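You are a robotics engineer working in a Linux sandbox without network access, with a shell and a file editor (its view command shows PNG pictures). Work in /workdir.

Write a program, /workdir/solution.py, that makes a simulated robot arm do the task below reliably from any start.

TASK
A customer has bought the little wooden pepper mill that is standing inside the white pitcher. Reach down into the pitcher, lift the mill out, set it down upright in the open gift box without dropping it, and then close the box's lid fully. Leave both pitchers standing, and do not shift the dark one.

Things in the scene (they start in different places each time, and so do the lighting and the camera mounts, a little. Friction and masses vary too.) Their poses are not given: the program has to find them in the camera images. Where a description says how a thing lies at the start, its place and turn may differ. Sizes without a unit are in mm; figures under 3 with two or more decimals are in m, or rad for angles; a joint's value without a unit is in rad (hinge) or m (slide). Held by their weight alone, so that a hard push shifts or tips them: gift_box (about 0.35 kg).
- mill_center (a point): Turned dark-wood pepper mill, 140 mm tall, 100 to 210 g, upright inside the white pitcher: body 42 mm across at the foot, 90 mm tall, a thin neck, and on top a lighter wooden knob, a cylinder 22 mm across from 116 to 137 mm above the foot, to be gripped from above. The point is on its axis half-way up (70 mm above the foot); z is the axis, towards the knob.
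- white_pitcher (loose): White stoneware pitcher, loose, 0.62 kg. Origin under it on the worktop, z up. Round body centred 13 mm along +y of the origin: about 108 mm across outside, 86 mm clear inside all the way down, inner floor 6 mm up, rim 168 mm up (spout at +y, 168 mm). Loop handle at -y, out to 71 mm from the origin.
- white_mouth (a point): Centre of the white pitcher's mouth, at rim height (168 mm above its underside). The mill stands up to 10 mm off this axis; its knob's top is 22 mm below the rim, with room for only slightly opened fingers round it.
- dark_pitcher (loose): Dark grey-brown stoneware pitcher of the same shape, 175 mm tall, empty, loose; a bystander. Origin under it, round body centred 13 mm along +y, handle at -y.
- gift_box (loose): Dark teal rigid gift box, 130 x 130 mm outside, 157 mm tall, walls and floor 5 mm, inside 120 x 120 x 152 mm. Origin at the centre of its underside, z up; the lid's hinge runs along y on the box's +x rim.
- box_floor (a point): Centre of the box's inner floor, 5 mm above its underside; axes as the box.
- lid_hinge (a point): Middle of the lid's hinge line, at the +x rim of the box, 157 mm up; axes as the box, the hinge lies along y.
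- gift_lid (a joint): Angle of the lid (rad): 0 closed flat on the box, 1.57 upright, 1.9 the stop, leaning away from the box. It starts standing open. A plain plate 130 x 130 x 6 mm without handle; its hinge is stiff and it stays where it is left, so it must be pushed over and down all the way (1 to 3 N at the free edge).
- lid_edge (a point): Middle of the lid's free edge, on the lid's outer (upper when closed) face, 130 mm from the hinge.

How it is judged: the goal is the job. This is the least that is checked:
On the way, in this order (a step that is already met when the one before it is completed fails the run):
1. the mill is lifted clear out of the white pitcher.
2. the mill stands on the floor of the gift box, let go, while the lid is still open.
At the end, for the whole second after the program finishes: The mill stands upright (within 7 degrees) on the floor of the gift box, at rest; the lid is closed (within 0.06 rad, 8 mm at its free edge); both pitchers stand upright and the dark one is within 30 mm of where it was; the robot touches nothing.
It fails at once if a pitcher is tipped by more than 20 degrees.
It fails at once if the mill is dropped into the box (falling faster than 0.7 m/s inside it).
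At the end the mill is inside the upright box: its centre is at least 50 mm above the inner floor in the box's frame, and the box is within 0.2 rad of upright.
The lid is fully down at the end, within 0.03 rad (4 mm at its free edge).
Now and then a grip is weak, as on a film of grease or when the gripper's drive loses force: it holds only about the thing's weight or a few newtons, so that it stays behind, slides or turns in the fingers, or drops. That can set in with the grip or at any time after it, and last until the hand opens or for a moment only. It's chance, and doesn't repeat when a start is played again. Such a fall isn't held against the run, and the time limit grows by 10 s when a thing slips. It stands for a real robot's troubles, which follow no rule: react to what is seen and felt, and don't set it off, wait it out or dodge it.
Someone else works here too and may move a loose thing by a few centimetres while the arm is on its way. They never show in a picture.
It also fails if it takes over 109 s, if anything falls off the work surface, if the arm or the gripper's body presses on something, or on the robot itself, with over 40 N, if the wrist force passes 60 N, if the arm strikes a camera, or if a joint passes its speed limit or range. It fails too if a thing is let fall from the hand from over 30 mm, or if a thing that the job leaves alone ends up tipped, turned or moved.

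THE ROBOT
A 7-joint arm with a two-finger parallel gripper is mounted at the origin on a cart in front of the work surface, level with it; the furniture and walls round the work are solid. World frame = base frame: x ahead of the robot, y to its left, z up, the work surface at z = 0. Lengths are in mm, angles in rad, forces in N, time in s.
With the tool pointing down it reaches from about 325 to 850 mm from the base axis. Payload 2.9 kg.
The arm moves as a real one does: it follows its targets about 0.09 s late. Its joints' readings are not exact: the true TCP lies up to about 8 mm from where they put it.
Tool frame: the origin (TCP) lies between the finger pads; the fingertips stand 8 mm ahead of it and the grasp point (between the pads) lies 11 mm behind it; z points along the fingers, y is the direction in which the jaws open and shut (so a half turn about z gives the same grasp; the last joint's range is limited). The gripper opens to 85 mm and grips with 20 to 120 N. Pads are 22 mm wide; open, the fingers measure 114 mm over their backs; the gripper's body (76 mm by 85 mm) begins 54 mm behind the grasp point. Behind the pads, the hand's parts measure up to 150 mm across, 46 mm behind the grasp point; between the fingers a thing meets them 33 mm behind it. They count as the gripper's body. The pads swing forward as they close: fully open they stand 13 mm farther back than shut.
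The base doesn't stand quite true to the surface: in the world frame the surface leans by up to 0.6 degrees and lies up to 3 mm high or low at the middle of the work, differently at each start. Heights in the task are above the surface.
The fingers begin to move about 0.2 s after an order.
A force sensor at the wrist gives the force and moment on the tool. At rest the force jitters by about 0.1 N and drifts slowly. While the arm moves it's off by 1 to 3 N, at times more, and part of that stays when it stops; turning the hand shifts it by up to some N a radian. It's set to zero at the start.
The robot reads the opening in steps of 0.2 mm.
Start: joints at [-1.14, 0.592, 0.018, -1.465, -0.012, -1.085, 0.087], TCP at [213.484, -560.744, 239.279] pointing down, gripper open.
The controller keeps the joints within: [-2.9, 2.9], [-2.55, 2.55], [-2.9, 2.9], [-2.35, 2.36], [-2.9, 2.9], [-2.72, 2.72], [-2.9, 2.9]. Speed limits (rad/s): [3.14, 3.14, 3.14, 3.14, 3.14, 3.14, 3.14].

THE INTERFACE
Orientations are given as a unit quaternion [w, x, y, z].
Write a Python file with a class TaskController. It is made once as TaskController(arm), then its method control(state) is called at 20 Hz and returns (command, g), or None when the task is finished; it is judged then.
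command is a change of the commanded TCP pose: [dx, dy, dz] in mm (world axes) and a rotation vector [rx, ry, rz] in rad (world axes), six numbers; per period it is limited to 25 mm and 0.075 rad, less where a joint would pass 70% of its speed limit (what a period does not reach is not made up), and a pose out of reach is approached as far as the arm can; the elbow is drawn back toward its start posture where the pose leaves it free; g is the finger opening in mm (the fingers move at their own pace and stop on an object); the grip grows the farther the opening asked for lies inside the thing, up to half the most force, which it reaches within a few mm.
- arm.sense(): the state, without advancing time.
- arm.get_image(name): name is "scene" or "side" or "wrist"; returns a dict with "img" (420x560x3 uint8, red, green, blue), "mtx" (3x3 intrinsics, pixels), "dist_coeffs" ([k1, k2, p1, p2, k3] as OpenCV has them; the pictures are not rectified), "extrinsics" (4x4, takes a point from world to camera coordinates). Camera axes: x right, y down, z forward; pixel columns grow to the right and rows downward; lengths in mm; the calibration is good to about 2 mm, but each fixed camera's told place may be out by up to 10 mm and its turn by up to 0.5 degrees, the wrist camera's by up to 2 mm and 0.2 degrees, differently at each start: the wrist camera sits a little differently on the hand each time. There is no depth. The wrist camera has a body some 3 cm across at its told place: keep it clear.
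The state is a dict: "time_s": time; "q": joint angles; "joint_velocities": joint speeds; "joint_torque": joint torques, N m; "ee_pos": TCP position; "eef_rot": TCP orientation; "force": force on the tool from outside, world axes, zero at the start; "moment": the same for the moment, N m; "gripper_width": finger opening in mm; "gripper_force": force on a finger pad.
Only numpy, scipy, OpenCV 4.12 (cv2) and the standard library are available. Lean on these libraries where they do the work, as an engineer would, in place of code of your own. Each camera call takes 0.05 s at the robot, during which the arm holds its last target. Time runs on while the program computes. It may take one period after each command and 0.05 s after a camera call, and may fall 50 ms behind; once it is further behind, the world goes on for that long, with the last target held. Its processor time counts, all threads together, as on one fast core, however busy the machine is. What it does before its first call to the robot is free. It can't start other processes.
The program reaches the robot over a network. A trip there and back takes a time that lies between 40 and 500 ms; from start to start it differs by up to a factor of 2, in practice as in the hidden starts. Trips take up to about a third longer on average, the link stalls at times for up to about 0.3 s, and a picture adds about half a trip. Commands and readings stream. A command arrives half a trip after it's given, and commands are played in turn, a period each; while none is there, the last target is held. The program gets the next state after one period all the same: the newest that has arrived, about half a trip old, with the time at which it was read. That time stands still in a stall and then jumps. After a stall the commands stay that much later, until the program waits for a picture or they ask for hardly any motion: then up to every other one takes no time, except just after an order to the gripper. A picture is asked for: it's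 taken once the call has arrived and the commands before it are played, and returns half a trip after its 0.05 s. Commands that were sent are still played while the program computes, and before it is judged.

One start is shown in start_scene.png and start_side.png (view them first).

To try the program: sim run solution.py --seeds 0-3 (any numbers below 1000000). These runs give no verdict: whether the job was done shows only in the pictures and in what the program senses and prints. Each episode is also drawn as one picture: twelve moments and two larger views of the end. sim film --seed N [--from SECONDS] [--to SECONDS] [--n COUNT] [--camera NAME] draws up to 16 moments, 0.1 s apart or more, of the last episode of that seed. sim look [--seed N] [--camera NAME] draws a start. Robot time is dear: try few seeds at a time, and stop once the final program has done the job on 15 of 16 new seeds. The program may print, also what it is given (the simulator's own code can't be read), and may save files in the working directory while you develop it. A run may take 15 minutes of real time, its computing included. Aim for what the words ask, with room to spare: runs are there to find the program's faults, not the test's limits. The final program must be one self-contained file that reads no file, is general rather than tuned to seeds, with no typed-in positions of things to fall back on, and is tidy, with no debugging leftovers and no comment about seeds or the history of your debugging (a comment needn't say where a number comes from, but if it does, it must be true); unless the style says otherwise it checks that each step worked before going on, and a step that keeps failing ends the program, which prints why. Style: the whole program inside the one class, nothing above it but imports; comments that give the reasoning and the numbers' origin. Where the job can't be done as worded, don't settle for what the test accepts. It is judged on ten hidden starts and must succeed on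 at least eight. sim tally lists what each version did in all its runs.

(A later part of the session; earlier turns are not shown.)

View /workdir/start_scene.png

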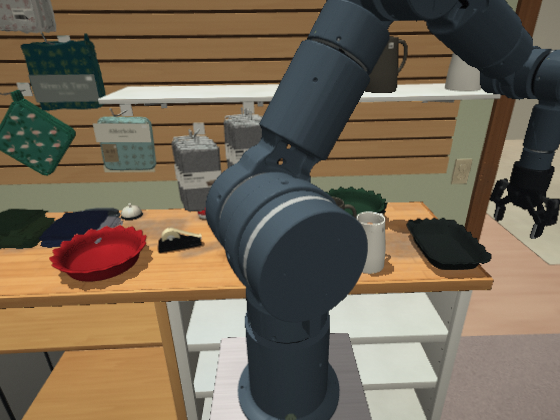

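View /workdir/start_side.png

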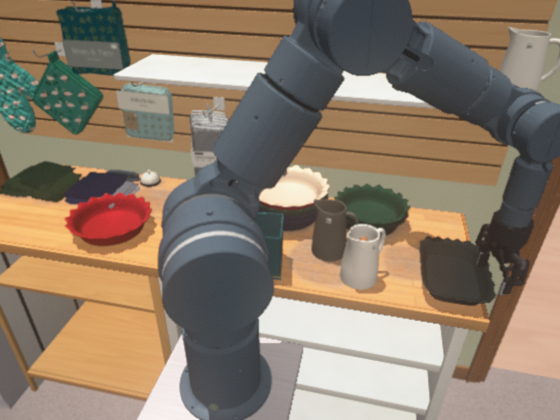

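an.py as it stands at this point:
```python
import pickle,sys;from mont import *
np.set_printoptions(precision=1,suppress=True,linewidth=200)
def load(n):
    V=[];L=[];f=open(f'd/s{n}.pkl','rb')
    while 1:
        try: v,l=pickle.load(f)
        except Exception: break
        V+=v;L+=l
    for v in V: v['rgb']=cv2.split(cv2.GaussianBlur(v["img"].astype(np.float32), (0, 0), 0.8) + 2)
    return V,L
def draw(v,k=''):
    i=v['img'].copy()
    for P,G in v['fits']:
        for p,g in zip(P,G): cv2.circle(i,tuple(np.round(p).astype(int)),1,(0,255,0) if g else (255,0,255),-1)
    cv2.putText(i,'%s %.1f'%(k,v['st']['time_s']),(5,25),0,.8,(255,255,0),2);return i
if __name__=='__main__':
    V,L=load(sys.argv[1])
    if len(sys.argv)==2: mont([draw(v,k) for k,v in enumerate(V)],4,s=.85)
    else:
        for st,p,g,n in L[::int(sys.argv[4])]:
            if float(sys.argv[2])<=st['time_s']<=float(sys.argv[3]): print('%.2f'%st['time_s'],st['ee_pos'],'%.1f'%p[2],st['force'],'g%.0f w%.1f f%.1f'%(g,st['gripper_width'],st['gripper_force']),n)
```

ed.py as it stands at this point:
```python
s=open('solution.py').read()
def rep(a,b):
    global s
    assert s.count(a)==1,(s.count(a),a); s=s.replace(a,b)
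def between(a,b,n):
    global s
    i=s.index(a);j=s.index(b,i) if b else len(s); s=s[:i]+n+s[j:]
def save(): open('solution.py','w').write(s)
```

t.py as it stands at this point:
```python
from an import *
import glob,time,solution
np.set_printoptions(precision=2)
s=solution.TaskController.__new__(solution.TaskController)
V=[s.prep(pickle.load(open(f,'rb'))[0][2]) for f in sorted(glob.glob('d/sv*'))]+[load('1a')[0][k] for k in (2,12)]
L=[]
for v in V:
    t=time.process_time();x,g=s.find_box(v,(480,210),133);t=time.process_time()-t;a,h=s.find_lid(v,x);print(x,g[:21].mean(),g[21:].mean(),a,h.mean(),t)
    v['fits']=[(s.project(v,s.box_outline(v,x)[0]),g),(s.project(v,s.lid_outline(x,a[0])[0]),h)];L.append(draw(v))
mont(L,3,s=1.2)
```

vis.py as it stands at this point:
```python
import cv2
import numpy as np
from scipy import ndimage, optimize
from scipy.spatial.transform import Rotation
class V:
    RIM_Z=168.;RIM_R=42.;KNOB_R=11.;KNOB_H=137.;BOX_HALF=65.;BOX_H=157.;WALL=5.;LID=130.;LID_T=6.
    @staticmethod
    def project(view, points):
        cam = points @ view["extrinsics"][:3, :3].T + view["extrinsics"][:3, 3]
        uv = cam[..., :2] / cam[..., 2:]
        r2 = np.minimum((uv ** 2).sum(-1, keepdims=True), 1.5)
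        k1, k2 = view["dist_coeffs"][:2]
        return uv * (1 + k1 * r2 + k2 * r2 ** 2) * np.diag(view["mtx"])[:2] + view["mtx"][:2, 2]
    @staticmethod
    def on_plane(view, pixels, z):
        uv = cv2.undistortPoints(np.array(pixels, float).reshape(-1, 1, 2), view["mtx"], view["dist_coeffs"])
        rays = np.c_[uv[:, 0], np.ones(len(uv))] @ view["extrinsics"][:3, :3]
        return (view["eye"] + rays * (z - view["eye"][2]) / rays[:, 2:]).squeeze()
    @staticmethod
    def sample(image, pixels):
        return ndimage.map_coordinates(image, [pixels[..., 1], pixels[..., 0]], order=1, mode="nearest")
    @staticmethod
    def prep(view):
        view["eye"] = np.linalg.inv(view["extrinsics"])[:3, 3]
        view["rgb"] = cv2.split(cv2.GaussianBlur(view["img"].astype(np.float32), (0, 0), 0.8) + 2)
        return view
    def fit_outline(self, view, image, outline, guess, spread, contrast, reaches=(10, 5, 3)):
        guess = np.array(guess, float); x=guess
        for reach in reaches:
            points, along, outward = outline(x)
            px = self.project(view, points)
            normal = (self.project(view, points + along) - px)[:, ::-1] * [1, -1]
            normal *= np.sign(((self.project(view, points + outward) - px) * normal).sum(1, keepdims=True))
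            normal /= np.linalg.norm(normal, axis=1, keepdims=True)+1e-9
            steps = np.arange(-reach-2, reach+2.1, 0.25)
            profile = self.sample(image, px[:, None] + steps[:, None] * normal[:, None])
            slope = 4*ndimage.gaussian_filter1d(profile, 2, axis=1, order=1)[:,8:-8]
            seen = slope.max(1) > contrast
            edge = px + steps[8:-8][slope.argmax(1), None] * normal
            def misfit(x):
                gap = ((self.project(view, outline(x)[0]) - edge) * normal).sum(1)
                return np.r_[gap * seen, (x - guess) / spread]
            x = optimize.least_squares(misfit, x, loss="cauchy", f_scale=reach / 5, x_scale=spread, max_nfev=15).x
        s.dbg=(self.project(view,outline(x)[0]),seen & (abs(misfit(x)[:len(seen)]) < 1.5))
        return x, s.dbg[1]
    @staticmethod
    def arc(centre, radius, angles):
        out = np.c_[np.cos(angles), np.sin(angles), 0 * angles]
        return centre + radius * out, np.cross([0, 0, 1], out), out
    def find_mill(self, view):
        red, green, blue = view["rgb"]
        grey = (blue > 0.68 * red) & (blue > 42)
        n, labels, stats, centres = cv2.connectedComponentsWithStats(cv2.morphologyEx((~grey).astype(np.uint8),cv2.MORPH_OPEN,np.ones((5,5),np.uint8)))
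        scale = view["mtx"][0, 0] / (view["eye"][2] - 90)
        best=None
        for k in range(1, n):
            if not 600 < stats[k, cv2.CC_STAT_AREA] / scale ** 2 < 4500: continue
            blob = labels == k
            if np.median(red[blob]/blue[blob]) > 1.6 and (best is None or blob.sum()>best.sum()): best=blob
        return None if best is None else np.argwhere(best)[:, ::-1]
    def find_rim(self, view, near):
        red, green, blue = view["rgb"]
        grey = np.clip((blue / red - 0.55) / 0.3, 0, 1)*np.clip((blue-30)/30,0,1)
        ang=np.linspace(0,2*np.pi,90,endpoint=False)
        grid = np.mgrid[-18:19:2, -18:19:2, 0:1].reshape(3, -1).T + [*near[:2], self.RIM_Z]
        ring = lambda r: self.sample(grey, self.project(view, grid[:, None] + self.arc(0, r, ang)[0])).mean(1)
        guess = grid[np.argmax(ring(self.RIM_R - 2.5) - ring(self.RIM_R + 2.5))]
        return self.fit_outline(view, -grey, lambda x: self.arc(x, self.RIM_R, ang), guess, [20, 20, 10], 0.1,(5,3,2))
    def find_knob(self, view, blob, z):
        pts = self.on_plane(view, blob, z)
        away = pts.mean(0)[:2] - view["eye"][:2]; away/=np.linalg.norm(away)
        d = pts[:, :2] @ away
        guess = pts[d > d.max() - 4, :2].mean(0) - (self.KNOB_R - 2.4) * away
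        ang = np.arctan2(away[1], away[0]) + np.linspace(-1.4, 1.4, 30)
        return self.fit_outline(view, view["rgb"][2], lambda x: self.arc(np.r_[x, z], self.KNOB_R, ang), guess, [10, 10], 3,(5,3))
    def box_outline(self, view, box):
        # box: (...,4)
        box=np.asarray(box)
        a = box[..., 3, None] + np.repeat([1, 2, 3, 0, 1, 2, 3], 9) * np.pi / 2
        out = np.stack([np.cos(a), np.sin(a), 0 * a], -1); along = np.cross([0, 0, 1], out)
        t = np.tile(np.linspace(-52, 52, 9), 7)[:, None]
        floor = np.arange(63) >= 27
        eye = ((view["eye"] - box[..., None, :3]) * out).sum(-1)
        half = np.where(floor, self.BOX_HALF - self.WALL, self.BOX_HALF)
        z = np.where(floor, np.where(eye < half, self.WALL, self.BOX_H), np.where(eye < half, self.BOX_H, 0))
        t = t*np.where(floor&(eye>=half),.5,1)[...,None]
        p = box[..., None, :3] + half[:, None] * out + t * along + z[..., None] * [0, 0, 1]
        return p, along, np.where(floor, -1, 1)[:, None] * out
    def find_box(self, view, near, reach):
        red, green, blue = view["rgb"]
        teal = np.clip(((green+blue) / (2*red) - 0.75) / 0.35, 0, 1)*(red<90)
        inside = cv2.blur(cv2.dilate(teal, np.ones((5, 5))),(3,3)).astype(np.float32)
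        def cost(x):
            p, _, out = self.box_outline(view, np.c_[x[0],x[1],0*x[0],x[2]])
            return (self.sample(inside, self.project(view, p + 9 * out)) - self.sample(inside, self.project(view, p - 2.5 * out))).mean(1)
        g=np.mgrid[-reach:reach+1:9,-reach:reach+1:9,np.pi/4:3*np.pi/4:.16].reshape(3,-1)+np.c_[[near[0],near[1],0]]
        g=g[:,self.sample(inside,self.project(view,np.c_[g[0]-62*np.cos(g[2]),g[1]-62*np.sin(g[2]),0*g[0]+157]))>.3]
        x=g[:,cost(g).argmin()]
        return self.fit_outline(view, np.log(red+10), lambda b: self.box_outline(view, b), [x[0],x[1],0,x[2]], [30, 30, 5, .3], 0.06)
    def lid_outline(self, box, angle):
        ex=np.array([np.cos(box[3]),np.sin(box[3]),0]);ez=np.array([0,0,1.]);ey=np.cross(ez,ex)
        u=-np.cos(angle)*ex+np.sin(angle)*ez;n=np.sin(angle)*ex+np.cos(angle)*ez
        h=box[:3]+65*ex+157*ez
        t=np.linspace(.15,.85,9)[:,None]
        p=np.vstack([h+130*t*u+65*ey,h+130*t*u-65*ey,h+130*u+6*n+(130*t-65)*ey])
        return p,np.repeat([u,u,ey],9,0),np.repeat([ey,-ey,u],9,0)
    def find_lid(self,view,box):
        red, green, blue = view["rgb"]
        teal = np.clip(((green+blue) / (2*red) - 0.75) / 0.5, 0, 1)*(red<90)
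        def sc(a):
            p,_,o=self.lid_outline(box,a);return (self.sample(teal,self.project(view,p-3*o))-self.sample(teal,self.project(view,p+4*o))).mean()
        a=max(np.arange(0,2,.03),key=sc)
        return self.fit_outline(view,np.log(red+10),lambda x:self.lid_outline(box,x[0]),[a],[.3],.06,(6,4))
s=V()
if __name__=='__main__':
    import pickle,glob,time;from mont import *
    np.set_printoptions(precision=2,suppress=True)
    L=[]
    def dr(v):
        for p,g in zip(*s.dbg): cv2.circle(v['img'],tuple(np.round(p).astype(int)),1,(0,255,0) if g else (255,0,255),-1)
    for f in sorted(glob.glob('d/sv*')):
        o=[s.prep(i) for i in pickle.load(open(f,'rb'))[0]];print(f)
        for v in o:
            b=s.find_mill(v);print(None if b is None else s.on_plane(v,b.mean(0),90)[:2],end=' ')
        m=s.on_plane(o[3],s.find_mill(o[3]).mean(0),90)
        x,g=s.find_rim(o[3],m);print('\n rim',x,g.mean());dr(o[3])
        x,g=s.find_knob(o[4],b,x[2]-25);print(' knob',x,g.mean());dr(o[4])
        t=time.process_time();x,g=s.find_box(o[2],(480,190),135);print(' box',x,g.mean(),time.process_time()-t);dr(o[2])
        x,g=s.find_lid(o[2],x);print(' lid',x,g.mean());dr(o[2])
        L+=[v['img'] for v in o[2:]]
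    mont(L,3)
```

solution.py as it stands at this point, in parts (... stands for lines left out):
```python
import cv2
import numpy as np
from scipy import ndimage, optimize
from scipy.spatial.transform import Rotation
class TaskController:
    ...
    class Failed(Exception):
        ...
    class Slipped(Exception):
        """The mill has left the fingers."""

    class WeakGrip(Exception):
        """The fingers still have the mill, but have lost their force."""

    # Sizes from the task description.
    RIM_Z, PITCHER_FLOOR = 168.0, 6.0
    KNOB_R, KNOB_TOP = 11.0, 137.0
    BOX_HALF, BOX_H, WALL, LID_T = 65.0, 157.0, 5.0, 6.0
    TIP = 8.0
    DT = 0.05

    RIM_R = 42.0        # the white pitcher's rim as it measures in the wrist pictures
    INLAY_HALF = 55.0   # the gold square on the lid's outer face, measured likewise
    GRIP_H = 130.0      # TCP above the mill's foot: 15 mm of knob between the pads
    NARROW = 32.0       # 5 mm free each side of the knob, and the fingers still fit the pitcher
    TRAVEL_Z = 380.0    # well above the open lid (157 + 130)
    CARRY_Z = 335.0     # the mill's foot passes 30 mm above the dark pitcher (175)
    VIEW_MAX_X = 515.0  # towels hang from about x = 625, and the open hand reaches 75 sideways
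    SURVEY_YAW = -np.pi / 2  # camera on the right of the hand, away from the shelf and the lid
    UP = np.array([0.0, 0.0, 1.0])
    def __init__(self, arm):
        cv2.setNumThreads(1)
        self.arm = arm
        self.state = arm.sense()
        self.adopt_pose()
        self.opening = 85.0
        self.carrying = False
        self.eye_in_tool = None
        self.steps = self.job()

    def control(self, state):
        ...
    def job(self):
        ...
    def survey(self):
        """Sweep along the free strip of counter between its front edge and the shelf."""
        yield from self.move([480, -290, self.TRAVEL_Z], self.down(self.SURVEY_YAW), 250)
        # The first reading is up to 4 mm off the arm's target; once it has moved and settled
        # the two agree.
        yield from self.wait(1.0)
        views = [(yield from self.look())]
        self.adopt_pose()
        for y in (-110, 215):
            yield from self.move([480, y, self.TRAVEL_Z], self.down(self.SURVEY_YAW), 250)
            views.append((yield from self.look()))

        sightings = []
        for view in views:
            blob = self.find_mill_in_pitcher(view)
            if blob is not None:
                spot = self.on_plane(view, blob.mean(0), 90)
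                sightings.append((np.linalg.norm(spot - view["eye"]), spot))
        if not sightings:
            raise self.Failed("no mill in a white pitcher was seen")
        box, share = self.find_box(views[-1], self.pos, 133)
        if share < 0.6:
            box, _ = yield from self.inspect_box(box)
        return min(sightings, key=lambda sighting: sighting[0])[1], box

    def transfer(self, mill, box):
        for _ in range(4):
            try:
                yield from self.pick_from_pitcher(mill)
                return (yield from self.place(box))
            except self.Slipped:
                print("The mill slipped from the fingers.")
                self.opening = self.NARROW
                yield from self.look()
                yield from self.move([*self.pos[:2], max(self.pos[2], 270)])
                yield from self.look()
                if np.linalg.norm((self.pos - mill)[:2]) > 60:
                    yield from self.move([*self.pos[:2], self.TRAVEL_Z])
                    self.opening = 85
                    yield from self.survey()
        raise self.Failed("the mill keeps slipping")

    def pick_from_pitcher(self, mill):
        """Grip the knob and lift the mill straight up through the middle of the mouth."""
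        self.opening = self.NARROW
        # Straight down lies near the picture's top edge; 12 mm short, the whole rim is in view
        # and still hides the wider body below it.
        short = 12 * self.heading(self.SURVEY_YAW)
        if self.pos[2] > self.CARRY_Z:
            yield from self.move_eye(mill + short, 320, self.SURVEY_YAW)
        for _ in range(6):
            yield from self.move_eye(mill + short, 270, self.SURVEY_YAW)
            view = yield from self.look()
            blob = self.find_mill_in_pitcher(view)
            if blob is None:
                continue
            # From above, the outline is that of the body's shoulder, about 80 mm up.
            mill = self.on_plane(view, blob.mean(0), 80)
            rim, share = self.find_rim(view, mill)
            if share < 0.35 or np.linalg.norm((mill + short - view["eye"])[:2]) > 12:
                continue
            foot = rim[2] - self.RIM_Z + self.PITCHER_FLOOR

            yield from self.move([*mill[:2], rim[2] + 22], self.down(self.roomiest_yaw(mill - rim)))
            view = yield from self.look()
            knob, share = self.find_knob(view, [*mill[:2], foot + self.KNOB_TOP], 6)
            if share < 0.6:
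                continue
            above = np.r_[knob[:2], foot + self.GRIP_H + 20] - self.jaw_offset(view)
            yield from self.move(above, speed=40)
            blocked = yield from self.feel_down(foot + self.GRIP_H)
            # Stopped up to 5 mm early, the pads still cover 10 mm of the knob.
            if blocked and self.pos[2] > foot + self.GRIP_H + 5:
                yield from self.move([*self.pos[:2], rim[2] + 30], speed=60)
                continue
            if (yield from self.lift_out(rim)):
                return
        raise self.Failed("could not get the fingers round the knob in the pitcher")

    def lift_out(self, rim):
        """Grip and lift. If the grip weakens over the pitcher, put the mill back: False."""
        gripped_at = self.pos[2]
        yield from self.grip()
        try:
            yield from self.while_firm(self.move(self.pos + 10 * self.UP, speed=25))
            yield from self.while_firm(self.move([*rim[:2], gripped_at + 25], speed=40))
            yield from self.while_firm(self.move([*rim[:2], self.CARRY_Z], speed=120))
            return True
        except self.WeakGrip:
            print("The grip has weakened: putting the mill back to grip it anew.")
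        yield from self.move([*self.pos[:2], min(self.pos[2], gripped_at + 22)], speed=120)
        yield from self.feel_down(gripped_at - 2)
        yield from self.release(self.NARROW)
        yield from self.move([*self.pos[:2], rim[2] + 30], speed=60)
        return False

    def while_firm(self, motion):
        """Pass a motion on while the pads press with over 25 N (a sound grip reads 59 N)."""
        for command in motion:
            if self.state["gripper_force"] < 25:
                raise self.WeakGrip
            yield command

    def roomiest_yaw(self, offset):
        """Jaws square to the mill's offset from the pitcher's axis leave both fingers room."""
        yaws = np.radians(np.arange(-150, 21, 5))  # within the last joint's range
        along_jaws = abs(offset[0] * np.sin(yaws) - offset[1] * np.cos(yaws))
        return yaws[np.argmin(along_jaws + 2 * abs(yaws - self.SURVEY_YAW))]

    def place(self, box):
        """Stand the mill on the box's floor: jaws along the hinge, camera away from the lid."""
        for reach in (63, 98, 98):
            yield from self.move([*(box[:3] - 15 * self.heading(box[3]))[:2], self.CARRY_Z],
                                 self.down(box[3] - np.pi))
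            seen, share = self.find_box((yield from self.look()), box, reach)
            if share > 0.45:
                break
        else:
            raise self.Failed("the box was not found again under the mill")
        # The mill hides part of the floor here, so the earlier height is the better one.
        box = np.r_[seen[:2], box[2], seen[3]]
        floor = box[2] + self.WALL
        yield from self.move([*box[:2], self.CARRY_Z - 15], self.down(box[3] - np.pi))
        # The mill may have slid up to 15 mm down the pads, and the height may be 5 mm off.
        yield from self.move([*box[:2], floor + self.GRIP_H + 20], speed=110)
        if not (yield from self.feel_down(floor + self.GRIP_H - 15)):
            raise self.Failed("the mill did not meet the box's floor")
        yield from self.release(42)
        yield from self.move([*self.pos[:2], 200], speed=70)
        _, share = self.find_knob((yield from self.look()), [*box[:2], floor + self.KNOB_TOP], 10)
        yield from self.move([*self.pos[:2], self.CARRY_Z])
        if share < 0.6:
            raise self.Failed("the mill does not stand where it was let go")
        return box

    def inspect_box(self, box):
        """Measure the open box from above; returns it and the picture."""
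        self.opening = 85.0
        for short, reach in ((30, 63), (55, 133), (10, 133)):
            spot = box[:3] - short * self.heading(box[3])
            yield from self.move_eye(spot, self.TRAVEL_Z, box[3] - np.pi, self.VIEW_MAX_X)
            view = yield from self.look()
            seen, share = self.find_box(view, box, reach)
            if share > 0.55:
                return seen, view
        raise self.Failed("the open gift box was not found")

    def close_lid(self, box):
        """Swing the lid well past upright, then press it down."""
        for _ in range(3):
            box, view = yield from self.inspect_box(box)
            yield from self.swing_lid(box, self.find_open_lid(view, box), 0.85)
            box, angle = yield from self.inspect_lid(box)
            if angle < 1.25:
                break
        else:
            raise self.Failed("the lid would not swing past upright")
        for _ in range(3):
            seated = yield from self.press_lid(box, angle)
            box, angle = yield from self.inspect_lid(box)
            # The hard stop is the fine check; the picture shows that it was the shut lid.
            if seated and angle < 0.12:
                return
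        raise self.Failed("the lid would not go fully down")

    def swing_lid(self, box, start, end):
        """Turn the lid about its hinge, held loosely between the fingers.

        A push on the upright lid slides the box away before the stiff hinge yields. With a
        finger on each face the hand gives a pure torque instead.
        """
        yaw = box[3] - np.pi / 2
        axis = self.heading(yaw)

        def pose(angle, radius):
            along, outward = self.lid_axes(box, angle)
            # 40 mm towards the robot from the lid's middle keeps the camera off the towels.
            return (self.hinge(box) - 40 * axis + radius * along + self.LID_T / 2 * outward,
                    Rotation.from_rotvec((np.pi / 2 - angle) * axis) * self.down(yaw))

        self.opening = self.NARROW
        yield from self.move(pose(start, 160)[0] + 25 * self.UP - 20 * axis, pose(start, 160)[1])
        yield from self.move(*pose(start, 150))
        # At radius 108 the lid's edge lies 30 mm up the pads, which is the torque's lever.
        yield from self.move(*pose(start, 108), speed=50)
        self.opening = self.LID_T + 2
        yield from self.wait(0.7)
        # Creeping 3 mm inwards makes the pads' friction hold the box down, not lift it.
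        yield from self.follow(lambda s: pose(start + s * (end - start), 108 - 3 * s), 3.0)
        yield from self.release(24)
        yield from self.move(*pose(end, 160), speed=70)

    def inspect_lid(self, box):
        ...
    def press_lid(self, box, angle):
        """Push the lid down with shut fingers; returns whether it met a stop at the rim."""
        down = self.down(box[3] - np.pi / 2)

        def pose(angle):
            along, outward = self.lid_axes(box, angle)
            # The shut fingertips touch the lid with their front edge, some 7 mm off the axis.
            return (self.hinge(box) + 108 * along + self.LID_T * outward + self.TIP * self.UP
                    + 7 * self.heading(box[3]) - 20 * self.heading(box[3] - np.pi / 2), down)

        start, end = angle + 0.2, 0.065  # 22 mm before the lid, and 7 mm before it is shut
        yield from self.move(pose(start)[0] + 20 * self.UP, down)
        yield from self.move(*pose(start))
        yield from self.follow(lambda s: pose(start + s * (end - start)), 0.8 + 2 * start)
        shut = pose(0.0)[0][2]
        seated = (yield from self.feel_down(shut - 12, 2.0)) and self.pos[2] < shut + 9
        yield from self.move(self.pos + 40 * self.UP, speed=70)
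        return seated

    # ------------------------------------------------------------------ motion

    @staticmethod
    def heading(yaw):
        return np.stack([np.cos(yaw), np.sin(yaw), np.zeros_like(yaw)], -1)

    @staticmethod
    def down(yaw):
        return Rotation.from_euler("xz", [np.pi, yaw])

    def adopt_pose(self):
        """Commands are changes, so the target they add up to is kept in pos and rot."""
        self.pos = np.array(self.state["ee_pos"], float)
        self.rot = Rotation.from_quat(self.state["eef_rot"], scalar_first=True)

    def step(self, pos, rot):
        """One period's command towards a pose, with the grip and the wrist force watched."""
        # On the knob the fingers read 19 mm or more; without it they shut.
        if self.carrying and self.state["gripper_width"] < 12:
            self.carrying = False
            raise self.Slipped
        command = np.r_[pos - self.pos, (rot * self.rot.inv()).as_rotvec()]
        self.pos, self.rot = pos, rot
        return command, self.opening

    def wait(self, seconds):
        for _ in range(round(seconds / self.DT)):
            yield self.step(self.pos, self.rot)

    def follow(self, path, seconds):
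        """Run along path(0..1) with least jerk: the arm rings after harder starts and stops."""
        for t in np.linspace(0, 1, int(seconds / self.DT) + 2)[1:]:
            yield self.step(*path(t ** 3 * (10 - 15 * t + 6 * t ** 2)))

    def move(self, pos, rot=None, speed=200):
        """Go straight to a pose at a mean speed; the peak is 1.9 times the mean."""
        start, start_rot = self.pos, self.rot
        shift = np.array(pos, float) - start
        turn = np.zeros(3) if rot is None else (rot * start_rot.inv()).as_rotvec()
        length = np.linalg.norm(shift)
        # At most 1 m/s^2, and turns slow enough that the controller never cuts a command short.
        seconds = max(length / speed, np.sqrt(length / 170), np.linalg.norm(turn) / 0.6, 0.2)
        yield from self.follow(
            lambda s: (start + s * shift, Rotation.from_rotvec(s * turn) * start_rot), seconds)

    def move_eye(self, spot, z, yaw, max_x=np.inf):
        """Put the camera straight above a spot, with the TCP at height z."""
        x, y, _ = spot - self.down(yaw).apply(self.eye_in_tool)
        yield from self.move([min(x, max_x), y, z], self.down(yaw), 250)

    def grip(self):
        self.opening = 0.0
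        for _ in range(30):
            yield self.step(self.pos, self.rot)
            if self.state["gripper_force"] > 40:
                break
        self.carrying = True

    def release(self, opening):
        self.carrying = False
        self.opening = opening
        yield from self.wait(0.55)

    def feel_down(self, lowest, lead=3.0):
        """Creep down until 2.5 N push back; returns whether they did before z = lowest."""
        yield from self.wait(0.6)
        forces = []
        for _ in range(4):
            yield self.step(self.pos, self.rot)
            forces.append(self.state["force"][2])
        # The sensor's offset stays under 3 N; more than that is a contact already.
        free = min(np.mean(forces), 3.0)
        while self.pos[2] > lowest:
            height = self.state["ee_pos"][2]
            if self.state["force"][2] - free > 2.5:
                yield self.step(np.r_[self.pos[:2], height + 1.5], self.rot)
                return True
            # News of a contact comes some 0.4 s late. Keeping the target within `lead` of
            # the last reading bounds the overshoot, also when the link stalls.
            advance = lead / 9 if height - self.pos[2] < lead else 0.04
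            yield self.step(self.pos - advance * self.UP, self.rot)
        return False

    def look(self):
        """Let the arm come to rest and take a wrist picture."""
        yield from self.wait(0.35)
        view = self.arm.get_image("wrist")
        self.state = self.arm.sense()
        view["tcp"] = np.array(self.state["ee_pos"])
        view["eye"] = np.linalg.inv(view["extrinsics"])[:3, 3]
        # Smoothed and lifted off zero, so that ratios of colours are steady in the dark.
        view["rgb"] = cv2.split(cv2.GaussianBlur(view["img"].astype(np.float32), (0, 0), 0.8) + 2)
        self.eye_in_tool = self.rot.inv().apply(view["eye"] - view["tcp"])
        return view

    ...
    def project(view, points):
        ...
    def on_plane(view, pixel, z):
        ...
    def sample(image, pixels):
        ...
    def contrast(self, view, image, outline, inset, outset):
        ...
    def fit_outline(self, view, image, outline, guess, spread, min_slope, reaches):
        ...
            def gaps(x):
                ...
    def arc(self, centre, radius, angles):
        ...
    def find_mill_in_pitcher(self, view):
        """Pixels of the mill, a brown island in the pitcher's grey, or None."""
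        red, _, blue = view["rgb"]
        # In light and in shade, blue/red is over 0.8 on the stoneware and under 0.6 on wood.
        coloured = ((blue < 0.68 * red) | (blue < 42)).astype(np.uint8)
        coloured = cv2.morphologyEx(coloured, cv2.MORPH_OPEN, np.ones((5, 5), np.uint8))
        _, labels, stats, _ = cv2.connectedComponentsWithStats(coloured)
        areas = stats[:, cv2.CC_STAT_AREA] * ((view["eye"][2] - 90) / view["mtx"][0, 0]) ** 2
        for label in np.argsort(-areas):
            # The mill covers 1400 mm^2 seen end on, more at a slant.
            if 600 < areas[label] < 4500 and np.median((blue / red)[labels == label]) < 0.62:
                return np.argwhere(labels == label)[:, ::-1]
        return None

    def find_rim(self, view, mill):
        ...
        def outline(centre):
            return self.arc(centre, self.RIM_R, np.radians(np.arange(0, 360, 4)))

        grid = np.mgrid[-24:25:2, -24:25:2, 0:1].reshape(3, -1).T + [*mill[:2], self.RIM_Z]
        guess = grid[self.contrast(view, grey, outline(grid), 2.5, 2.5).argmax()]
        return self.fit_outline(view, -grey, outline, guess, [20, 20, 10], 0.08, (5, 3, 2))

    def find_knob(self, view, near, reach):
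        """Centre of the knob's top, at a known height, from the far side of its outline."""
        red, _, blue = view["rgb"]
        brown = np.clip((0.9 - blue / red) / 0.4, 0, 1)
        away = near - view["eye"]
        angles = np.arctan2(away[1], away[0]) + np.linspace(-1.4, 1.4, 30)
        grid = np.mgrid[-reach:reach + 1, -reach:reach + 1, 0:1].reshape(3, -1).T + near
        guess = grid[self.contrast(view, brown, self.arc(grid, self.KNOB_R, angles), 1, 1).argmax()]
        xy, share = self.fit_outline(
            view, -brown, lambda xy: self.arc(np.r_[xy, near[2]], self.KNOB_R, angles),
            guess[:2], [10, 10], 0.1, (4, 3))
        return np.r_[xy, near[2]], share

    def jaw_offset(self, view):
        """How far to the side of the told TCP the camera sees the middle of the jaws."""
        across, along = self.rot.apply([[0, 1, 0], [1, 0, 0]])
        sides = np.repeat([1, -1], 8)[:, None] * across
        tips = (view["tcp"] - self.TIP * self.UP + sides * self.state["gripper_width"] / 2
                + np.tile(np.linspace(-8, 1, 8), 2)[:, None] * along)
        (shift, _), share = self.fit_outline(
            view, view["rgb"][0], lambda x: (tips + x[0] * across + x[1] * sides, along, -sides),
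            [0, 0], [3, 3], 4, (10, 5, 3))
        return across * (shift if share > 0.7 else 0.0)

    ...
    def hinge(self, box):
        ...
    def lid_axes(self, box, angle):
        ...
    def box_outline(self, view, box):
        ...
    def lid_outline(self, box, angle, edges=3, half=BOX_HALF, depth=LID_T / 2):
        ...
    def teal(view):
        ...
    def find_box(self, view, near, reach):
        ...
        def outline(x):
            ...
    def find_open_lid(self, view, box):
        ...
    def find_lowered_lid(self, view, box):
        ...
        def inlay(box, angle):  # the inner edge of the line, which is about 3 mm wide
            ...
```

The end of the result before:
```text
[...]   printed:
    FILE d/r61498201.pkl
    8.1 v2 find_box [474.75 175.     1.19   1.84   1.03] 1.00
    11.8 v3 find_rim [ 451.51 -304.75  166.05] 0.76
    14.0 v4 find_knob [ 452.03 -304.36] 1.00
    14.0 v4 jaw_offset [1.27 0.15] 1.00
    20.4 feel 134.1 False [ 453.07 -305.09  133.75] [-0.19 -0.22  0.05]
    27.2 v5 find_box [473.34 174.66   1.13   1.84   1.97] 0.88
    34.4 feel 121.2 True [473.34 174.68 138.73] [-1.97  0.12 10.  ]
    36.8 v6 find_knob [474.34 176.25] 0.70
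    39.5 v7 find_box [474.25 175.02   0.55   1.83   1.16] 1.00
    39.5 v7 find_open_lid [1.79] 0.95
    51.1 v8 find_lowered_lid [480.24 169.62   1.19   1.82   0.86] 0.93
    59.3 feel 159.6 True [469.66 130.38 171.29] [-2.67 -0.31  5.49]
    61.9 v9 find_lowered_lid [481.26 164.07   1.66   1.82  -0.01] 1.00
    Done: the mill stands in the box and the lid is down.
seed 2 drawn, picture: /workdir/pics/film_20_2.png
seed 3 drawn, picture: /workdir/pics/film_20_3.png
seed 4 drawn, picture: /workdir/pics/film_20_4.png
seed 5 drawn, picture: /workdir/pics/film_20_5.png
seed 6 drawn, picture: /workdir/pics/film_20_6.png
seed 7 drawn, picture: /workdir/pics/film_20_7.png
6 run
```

```bash
cd /workdir; cat > pk.py <<'E'
from an import *
for n in sys.argv[1:]:
    V,L=load(n);d={};jv=(0,'')
    for st,p,g,nm in L:
        k=[x for x in nm.split('/') if x not in('move','follow','wait','look','move_eye','while_firm','feel_down','release','grip')];k=k[-1] if k else ''
        d[k]=max(d.get(k,0),np.linalg.norm(st['force']));jv=max(jv,(round(abs(st['joint_velocities']).max(),1),k))
    print(n,' '.join('%s:%.0f'%x for x in d.items() if x[1]>4.5),'| jv',*jv)
E
python3 pk.py 2 3 4 5 6 7; python3 -c "
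from an import *
mont([draw(load(n)[0][k],n) for k in (4,6) for n in (2,3,4,5,6,7)],4,s=.85)"
```

View /workdir/m.png

```text
2 lift_out:5 place:23 swing_lid:7 inspect_lid:8 press_lid:14 | jv 1.5 inspect_lid
3 survey:6 place:6 | jv 1.2 survey
4 survey:6 lift_out:9 place:27 press_lid:19 | jv 1.6 inspect_lid
5 survey:5 lift_out:11 place:25 press_lid:17 | jv 2.1 inspect_lid
6 survey:8 lift_out:9 place:33 swing_lid:6 inspect_lid:23 press_lid:30 | jv 2.2 inspect_lid
7 survey:9 lift_out:16 place:30 inspect_lid:14 press_lid:17 | jv 1.5 inspect_lid
```

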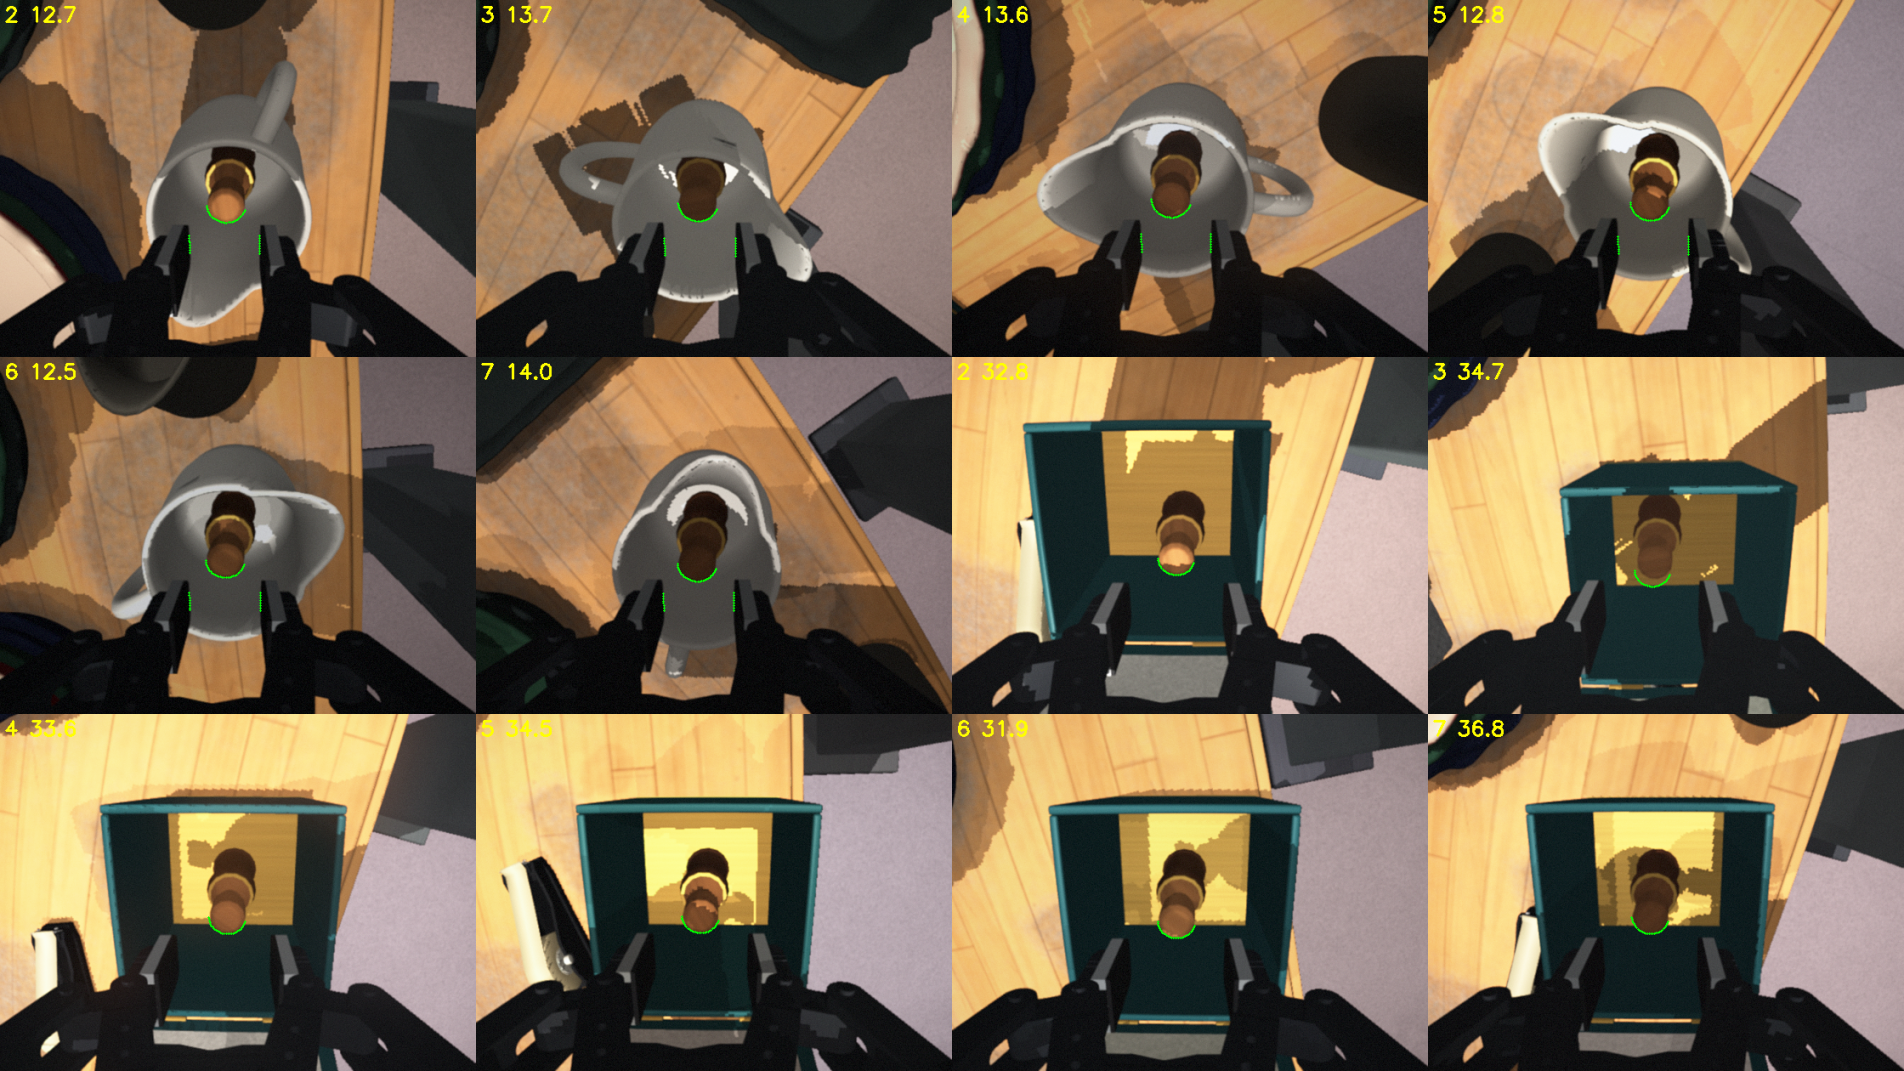

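```bash
cd /workdir; cp solution.py v2.py; for n in 2 3 4 5 6 7; do cp d/s$n.pkl d/s${n}b.pkl; done; python3 - <<'E'
from ed import *
rep("        self.eye_in_tool = None\n","        self.mounts = []  # the camera's place in the tool frame, as each picture tells it\n")
rep("self.down(yaw).apply(self.eye_in_tool)","self.down(yaw).apply(np.median(self.mounts, 0))")
rep('''        view["tcp"] = np.array(self.state["ee_pos"])\n''','')
rep('''        self.eye_in_tool = self.rot.inv().apply(view["eye"] - view["tcp"])
''','''        # The state is not from the picture's very moment, so the TCP is taken from the camera.
        hand = Rotation.from_quat(self.state["eef_rot"], scalar_first=True)
        self.mounts.append(hand.inv().apply(view["eye"] - self.state["ee_pos"]))
        view["tcp"] = view["eye"] - hand.apply(np.median(self.mounts, 0))
''')
rep("    KNOB_R, KNOB_TOP = 11.0, 137.0","    FOOT_R, KNOB_R, KNOB_TOP = 21.0, 11.0, 137.0")
between("    def transfer","    def while_firm",'''    def transfer(self, mill, box):
        """Bring the mill into the box, fetching it again from wherever it falls."""
        pitcher, place, heading = mill, "pitcher", None
        for _ in range(4):
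            try:
                if place == "pitcher":
                    yield from self.pick_from_pitcher(mill)
                elif heading is None:
                    yield from self.pick_standing(mill, box)
                else:
                    yield from self.pick_lying(mill, heading)
                return (yield from self.place(box))
            except self.Slipped:
                print("The mill has slipped from the fingers.")
            place, mill, heading = yield from self.seek_lost_mill(pitcher, box)
            if place == "box":
                return box
        raise self.Failed("the mill keeps slipping")

    def pick_from_pitcher(self, mill):
        """Grip the knob and lift the mill straight up through the middle of the mouth."""
        self.opening = self.NARROW
        # Straight down lies near the picture's top edge; 12 mm short, the whole rim is in view
        # and still hides the wider body below it.
        short = 12 * self.heading(self.SURVEY_YAW)
        if np.linalg.norm((self.pos - mill)[:2]) > 150:  # stay above the lid on the way
            yield from self.move_eye(mill + short, 300, self.SURVEY_YAW)
        for _ in range(6):
            yield from self.move_eye(mill + short, 270, self.SURVEY_YAW)
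            view = yield from self.look()
            seen = self.find_mill_in_pitcher(view)
            if seen is None:  # moved out of the picture? Look from farther off.
                yield from self.move_eye(mill + 4 * short, self.TRAVEL_Z, self.SURVEY_YAW)
                mill = self.find_mill_in_pitcher((yield from self.look()))
                if mill is None:
                    raise self.Failed("the mill is no longer seen in the pitcher")
                continue
            off_centre, mill = np.linalg.norm((seen - mill)[:2]), seen
            rim, share = self.find_rim(view, mill)
            if share < 0.35 or off_centre > 12:
                continue
            foot = np.r_[mill[:2], rim[2] - self.RIM_Z + self.PITCHER_FLOOR]
            if (yield from self.straddle_knob(foot, self.roomiest_yaw(mill - rim), rim)):
                if (yield from self.lift_out(rim)):
                    return
        raise self.Failed("could not lift the mill out of the pitcher")

    def straddle_knob(self, foot, yaw, axis):
        """Lower the fingers round the standing mill's knob; False if it has to be tried anew."""
        yield from self.move(foot + 184 * self.UP, self.down(yaw))  # tips 14 mm above the rim
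        knob = foot + self.KNOB_TOP * self.UP
        # Near the wall (axis is the pitcher's) the fingers only fit with the knob off their middle.
        offset = (foot - axis) * [1, 1, 0]
        distance = np.linalg.norm(offset) + 1e-6
        inward = -offset / distance * np.clip(distance - 11, 0, 7)
        for _ in range(2):  # the second look is from just above the knob
            view = yield from self.look()
            knob, share = self.find_knob(view, knob)
            if share < 0.6:
                break
            above = np.r_[knob[:2], foot[2] + self.GRIP_H + 22]
            yield from self.move(above + inward - self.jaw_offset(view), speed=40)
        else:
            yield from self.feel_down(foot[2] + self.GRIP_H, 3.0, 0.2)
            # Stopped up to 5 mm early, the pads still cover 10 mm of the knob.
            if self.pos[2] < foot[2] + self.GRIP_H + 5:
                return True
        yield from self.move([*self.pos[:2], foot[2] + 200], speed=60)
        return False

    def lift_out(self, axis):
        """Grip, and lift along an upright axis. If the grip weakens, put the mill back: False."""
        gripped_at = self.pos[2]
        yield from self.grip()
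        try:
            yield from self.while_firm(self.move(self.pos + 10 * self.UP, speed=25))
            yield from self.while_firm(self.move([*axis[:2], gripped_at + 25], speed=40))
            yield from self.while_firm(self.move([*axis[:2], self.CARRY_Z], speed=120))
            return True
        except self.WeakGrip:
            print("The grip has weakened: putting the mill back to grip it anew.")
        yield from self.move([*self.pos[:2], min(self.pos[2], gripped_at + 22)], speed=120)
        yield from self.feel_down(gripped_at - 2)
        yield from self.release(self.NARROW)
        yield from self.move([*self.pos[:2], gripped_at + 70], speed=60)
        return False

''')
between("            blob = self.find_mill_in_pitcher(view)\n            if blob is not","                sightings.append",'''            spot = self.find_mill_in_pitcher(view)
            if spot is not None:
''')
rep('"""Pixels of the mill, a brown island in the pitcher\'s grey, or None."""','"""A point on the mill, seen as a brown island in the pitcher\'s grey, or None."""')
rep("                return np.argwhere(labels == label)[:, ::-1]","""                # From above, the outline is that of the body's shoulder, about 80 mm up.
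                return self.on_plane(view, centres[label], 80)""")
rep("stats, _ = cv2","stats, centres = cv2")
between("    def place(","    def inspect_box",'''    def place(self, box):
        """Stand the mill on the box's floor: jaws along the hinge, camera away from the lid."""
        for short, reach in ((15, 49), (40, 98), (0, 98)):
            yield from self.move([*(box[:3] - short * self.heading(box[3]))[:2], self.CARRY_Z],
                                 self.down(box[3] - np.pi))
            seen, share = self.find_box((yield from self.look()), box, reach)
            if share > 0.5:
                break
        else:
            raise self.Failed("the box was not found again under the mill")
        box = np.r_[seen[:2], (box[2] + seen[2]) / 2, seen[3]]
        # The mill may have slid up to 15 mm down the pads, and the height may be 7 mm off.
        set_down = box[2] + self.WALL + self.GRIP_H
        yield from self.move([*box[:2], self.CARRY_Z - 15], self.down(box[3] - np.pi))
        yield from self.move([*box[:2], set_down + 22], speed=110)
        # Had the box been moved meanwhile, the opening fingers could meet its wall.
        seen, share = self.find_box((yield from self.look()), box, 42)
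        if share > 0.5 and np.linalg.norm(seen[:2] - box[:2]) > 5:
            box = np.r_[seen[:2], box[2:]]
            yield from self.move([*box[:2], self.pos[2]], speed=40)
            yield from self.wait(0.5)
        if not (yield from self.feel_down(set_down - 15, settle=0.0)):
            raise self.Failed("the mill did not meet the box's floor")
        yield from self.release(42)
        yield from self.move(self.pos + 25 * self.UP, speed=40)
        yield from self.move([*self.pos[:2], self.CARRY_Z])
        return box

''')
rep('''            box, view = yield from self.inspect_box(box)
            yield from self.swing''','''            box, view = yield from self.inspect_box(box)
            if not self.stands_in_box(view, box):
                raise self.Failed("the mill does not stand upright in the box")
            yield from self.swing''')
rep('''        def pose(angle, radius):
''','''        def pose(angle, radius, lead=0.05):
''')
rep("(np.pi / 2 - angle) * axis)","(np.pi / 2 - angle + lead) * axis)")
rep('''        yield from self.follow(lambda s: pose(start + s * (end - start), 108 - 3 * s), 3.0)
        yield from self.release(24)
        yield from self.move(*pose(end, 160), speed=70)
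''','''        # The hand's tilt leads the lid by the play between the pads.
        yield from self.follow(
            lambda s: pose(start + s * (end - start), 108 - 3 * s, 0.05 + 0.06 * s), 3.5)
        yield from self.release(24)
        yield from self.move(*pose(end, 160, 0.11), speed=70)
''')
rep('''        seconds = max(length / speed, np.sqrt(length / 170), np.linalg.norm(turn) / 0.6, 0.2)''','''        # Tilting the hand swings the whole forearm, so that goes slower than turning it.
        seconds = max(length / speed, np.sqrt(length / 170), abs(turn[2]) / 0.65,
                      np.linalg.norm(turn[:2]) / 0.4, 0.2)''')
rep("lead=3.0):","lead=2.0, settle=0.6):")
rep("        yield from self.wait(0.6)\n        forces","        yield from self.wait(settle)\n        forces")
rep("lead / 9 if","lead / 8 if")
rep("(shut - 12, 2.0)","(shut - 12)")
rep('''    # ------------------------------------------------------------------ motion
''','''    # ------------------------------------------------------------------ after a fall

    def seek_lost_mill(self, pitcher, box):
        """Returns where the mill is, a point on it, and its heading if it lies on the counter."""
        lost_at = np.array(self.state["ee_pos"])
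        self.opening = self.NARROW
        if np.linalg.norm((lost_at - pitcher)[:2]) < 60 and lost_at[2] < 270:
            yield from self.move([*self.pos[:2], max(self.pos[2], 210)], speed=100)
            return "pitcher", lost_at, None  # its foot was still well below the rim
        yield from self.move([*self.pos[:2], self.TRAVEL_Z], speed=150)
        if np.linalg.norm(lost_at[:2] - box[:2]) < 90:
            box, view = yield from self.inspect_box(box)
            if self.stands_in_box(view, box):
                return "box", None, None
        self.opening = 85.0
        for shift in (0, -160, 160, -320):
            y = np.clip(lost_at[1] + shift, -350, 300)
            yield from self.move([480, y, self.TRAVEL_Z], self.down(self.SURVEY_YAW))
            view = yield from self.look()
            spot = self.find_mill_in_pitcher(view)
            if spot is not None:
                return "pitcher", spot, None
            counter = np.array([480, y, box[2]])
            foot, heading, lying = self.find_lying_mill(view, counter, 190)
            spot, standing = self.find_standing_mill(view, counter, 150)
            if lying > 0.65:
                return "counter", foot, heading
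            if standing > 0.7:
                return "counter", spot, None
        raise self.Failed("the fallen mill is not where it can be gripped again")

    def free_yaw(self, spot, yaws):
        """From above the spot, pick the first yaw at which the hand comes down on bare wood."""
        if not 370 < spot[0] < 570:  # the counter's front edge; the wrist clear of the shelf
            raise self.Failed("the fallen mill is out of safe reach")
        yield from self.move_eye(spot + 30 * self.heading(self.SURVEY_YAW), self.CARRY_Z,
                                 self.SURVEY_YAW, self.VIEW_MAX_X)
        view = yield from self.look()
        red, green, blue = view["rgb"]
        wood = ((blue < 0.68 * red) & (green > 0.4 * red)).astype(np.float32)
        hand = np.mgrid[-50:51:10, -70:71:10, 0:1].reshape(3, -1).T
        camera = np.mgrid[60:101:10, -20:31:10, 0:1].reshape(3, -1).T
        for yaw in yaws:
            under = spot * [1, 1, 0] + self.down(yaw).apply(np.r_[hand, camera])
            under = under[under[:, 0] > 380]
            if self.sample(wood, self.project(view, under)).mean() > 0.96:
                return yaw, view
        raise self.Failed("there is no room for the hand round the fallen mill")

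    def pick_standing(self, foot, box):
        """Pick up the mill where it has landed on its foot."""
        for _ in range(3):
            yaw, view = yield from self.free_yaw(foot, np.radians([-90, -45, 0, 45, -120]))
            foot, share = self.find_standing_mill(view, foot, 30)
            if share < 0.5:
                continue
            self.opening = self.NARROW
            yield from self.move([*foot[:2], self.CARRY_Z], self.down(yaw))
            if (yield from self.straddle_knob(foot, yaw, foot)) and (yield from self.lift_out(foot)):
                return
            yield from self.move([*foot[:2], self.CARRY_Z])
        raise self.Failed("could not pick the mill up from the counter")

    def pick_lying(self, foot, heading):
        """Lift the lying mill by its knob, pinched so lightly that its weight swings it upright."""
        # The jaws go across the mill; of the two such yaws, those within the last joint's range.
        yaws = [yaw for yaw in heading + np.pi * np.arange(-3, 3) if -2.1 < yaw < 1.1]
        yaw, view = yield from self.free_yaw(foot + self.GRIP_H * self.heading(heading), yaws)
        foot, seen, share = self.find_lying_mill(view, foot, 60)
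        if share < 0.5 or np.cos(seen - heading) < 0.9:
            raise self.Failed("the fallen mill does not lie still")
        down, axis = self.down(yaw + np.sin(seen - heading)), self.heading(seen)
        knob = foot + (self.GRIP_H - 2) * axis
        self.opening = 45.0
        yield from self.move([*knob[:2], self.CARRY_Z], down)
        yield from self.move(knob + 3 * self.UP, speed=150)
        yield from self.feel_down(knob[2] - 5, 3.0)
        self.opening = 2 * self.KNOB_R - 0.4
        yield from self.pinching(self.wait(2.0))
        self.carrying = True
        start = self.pos

        def raised(s):  # the knob's arc over the foot, and 30 mm more to lift that off the wood
            angle = s * np.pi / 2
            return (start + self.GRIP_H * ((np.cos(angle) - 1) * axis + np.sin(angle) * self.UP)
                    + 30 * s * self.UP, down)

        yield from self.pinching(self.follow(raised, 2.5))
        for _ in range(3):
            lean = self.find_lean((yield from self.look()))
            if abs(lean) < 0.12:
                yield from self.grip()
                yield from self.move([*self.pos[:2], self.CARRY_Z], speed=120)
                return
            # Friction holds the mill off the plumb line. It slips while the hand tilts it
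            # farther, and comes back with the hand.
            tilted = down * Rotation.from_rotvec([0, np.clip(lean, -0.4, 0.4), 0])
            yield from self.pinching(self.move(self.pos, tilted))
            yield from self.pinching(self.move(self.pos, down))
        raise self.Failed("the mill would not swing upright in the fingers")

    def pinching(self, motion):
        """Pass a motion on while trimming the opening towards 5 N on the pads."""
        for command, _ in motion:
            self.opening += np.clip(0.004 * (self.state["gripper_force"] - 5), -0.02, 0.02)
            yield command, self.opening

    # ------------------------------------------------------------------ motion
''')
rep("self.pick_standing(mill, box)","self.pick_standing(mill)");rep("pick_standing(self, foot, box)","pick_standing(self, foot)")
between("    def find_knob","    def jaw_offset",'''    @staticmethod
    def brown(view):
        """1 on the mill, whose green is 0.6 of its red in any light; less on all round it."""
        red, green, _ = view["rgb"]
        return 1 - np.clip((green - 0.6 * red) / 25, 0, 1)

    def dark_brown(self, view):
        """As brown, but darkness counts too: that tells the mill's body from its shadow."""
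        return self.brown(view) - np.log(np.clip(view["rgb"][1], 35, 150))

    def find_knob(self, view, near):
        """Centre of the knob's top, at a known height, from the far side of its outline."""
        brown = self.brown(view)
        away = near - view["eye"]
        angles = np.arctan2(away[1], away[0]) + np.linspace(-1.4, 1.4, 30)
        grid = np.mgrid[-6:7, -6:7, 0:1].reshape(3, -1).T + near
        guess = grid[self.contrast(view, brown, self.arc(grid, self.KNOB_R, angles), 1, 1).argmax()]
        xy, share = self.fit_outline(
            view, -brown, lambda xy: self.arc(np.r_[xy, near[2]], self.KNOB_R, angles),
            guess[:2], [10, 10], 0.06, (4, 3))
        return np.r_[xy, near[2]], share

    def find_standing_mill(self, view, near, reach):
        """The foot of an upright mill at near's height, and the share of its outline seen."""
        image = self.dark_brown(view)
        # The outline: the near half of the foot, the flanks of the shoulder (19 mm in radius,
        # 75 mm up, from the pictures), and the far side of the knob.
        turn = np.r_[np.pi + np.linspace(-1.2, 1.2, 14), np.outer([1, -1], np.linspace(1, 1.7, 5)).ravel(),
                     np.linspace(-0.6, 0.6, 6)]
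        radius = np.repeat([self.FOOT_R, 19, self.KNOB_R], [14, 10, 6])[:, None] - 0.5
        height = np.repeat([3, 75, self.KNOB_TOP], [14, 10, 6])[:, None]

        def outline(shift):
            foot = near + shift[..., None, :] @ np.eye(2, 3)
            away = foot - view["eye"]
            outward = self.heading(np.arctan2(away[..., 1], away[..., 0]) + turn)
            return foot + radius * outward + height * self.UP, np.cross(self.UP, outward), outward

        grid = np.mgrid[-reach:reach + 1:2.5, -reach:reach + 1:2.5].reshape(2, -1).T
        guess = grid[self.contrast(view, image, outline(grid), 2.5, 2.5).argmax()]
        shift, share = self.fit_outline(view, -image, outline, guess, [10, 10], 0.1, (5, 5))
        return near + [*shift, 0], share

    def stands_in_box(self, view, box):
        return self.find_standing_mill(view, box[:3] + self.WALL * self.UP, 40)[1] > 0.6

    def find_lying_mill(self, view, near, reach):
        """A mill lying at near's height: its foot's centre, its heading and the share seen."""
        image = self.dark_brown(view)
        # Its two flanks: distance from the foot and radius, as measured in the pictures.
        length = np.tile([6, 18, 30, 42, 55, 68, 80, 108, 120, 127, 134], 2)[:, None]
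        radius = np.tile([20.5, 19, 17, 16, 17, 18.5, 18, 8, 11, 11, 11], 2)[:, None]
        side = np.repeat([1, -1], 11)[:, None]

        def outline(x):
            foot = near + self.FOOT_R * self.UP + x[..., None, :] * [1, 1, 0]
            axis = self.heading(x[..., 2:])
            outward = side * np.cross(self.UP, axis)
            return foot + length * axis + radius * outward, axis, outward

        grid = np.mgrid[-reach:reach + 1:5, -reach:reach + 1:5, -np.pi:np.pi:0.09].reshape(3, -1).T
        for distance in (10, 70, 128):  # to save time, keep the poses that are brown all along
            spot = near + self.FOOT_R * self.UP + grid * [1, 1, 0] + distance * self.heading(grid[:, 2])
            brown = self.sample(self.brown(view), self.project(view, spot))
            grid = grid[np.argsort(-brown)[:len(grid) // 3]]
        guess = grid[self.contrast(view, image, outline(grid), 4, 4).argmax()]
        x, share = self.fit_outline(view, -image, outline, guess, [10, 10, 0.2], 0.1, (6, 5))
        return near + [*x[:2], self.FOOT_R], x[2], share

    def find_lean(self, view):
        """How far the held mill leans about the jaws' axis, its foot towards the camera."""
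        image = self.dark_brown(view)
        edge = self.arc(self.GRIP_H * self.UP, self.FOOT_R, np.linspace(-1.5, 1.5, 20))

        def score(lean):
            turn = self.rot * Rotation.from_rotvec([0, lean, 0])
            points, along, outward = (turn.apply(part) for part in edge)
            return self.contrast(view, image, (view["tcp"] + points, along, outward), 3, 3)

        return max(np.arange(-0.5, 0.8, 0.02), key=score)

''')
save()
E
cat > t.py <<'E'
from an import *
import solution,time
np.set_printoptions(precision=2)
s=solution.TaskController.__new__(solution.TaskController)
for n in '2b 3b 4b 5b 6b 7b'.split():
    V,L=load(n);v=V[4];print(n,'knob',s.find_knob(v,np.r_[v['tcp'][:2],v['tcp'][2]-47]))
    for k in (2,7):
        if k<len(V): b,_=s.find_box(V[k],V[k]['tcp'],133);print('  box',k,s.find_standing_mill(V[k],b[:3]+[0,0,5],40))
    print('  false',[(round(s.find_standing_mill(v,v['tcp']*[1,1,0],150)[1],2).item(),round(s.find_lying_mill(v,v['tcp']*[1,1,0],190)[2],2).item()) for v in V[:3]])
V,L=load('1a')
for k in (11,12):
    t=time.process_time();print(s.find_lying_mill(V[k],np.array([480,150,-3]),190),time.process_time()-t)
E
python3 t.py
```

```text
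2b knob (array([ 485.22, -119.33,  141.73]), np.float64(0.9666666666666667))
  box 2 (array([437.07, 217.02,   0.53]), np.float64(0.36666666666666664))
  box 7 (array([477.25, 253.4 ,   2.3 ]), np.float64(0.8666666666666667))
  false [(0.43, 0.32), (0.77, 0.41), (0.4, 0.55)]
3b knob (array([ 443.17, -342.43,  137.74]), np.float64(0.9666666666666667))
  box 2 (array([524.98, 208.91,   0.56]), np.float64(0.2))
  false [(0.5, 0.32), (0.43, 0.55), (0.3, 0.32)]
4b knob (array([ 526.77, -165.8 ,  143.2 ]), np.float64(1.0))
  box 2 (array([450.88, 193.81,   5.72]), np.float64(0.3))
  box 7 (array([459.08, 221.55,   2.79]), np.float64(0.7666666666666667))
  false [(0.4, 0.32), (0.67, 0.55), (0.37, 0.59)]
5b knob (array([ 428.35, -252.82,  137.53]), np.float64(1.0))
  box 2 (array([389.46, 236.55,   8.36]), np.float64(0.23333333333333334))
  box 7 (array([431.78, 283.65,   2.43]), np.float64(0.5666666666666667))
  false [(0.47, 0.23), (0.47, 0.36), (0.3, 0.5)]
6b knob (array([ 464.12, -199.02,  146.29]), np.float64(0.9666666666666667))
  box 2 (array([477.04, 148.75,   7.29]), np.float64(0.3))
  box 7 (array([432.77, 188.57,   6.33]), np.float64(0.7666666666666667))
  false [(0.4, 0.41), (0.7, 0.45), (0.4, 0.55)]
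7b knob (array([ 452.84, -303.63,  138.86]), np.float64(1.0))
  box 2 (array([513.5 , 134.64,   6.17]), np.float64(0.16666666666666666))
  box 7 (array([473.62, 178.1 ,   5.58]), np.float64(0.6))
  false [(0.47, 0.36), (0.37, 0.5), (0.33, 0.36)]
(array([470.07, 119.97,  18.  ]), np.float64(1.0757509303960147), np.float64(0.5909090909090909)) 0.6842829200000011
(array([468.25, 115.94,  18.  ]), np.float64(1.0718172024773642), np.float64(0.6818181818181818)) 0.6218261799999993
```

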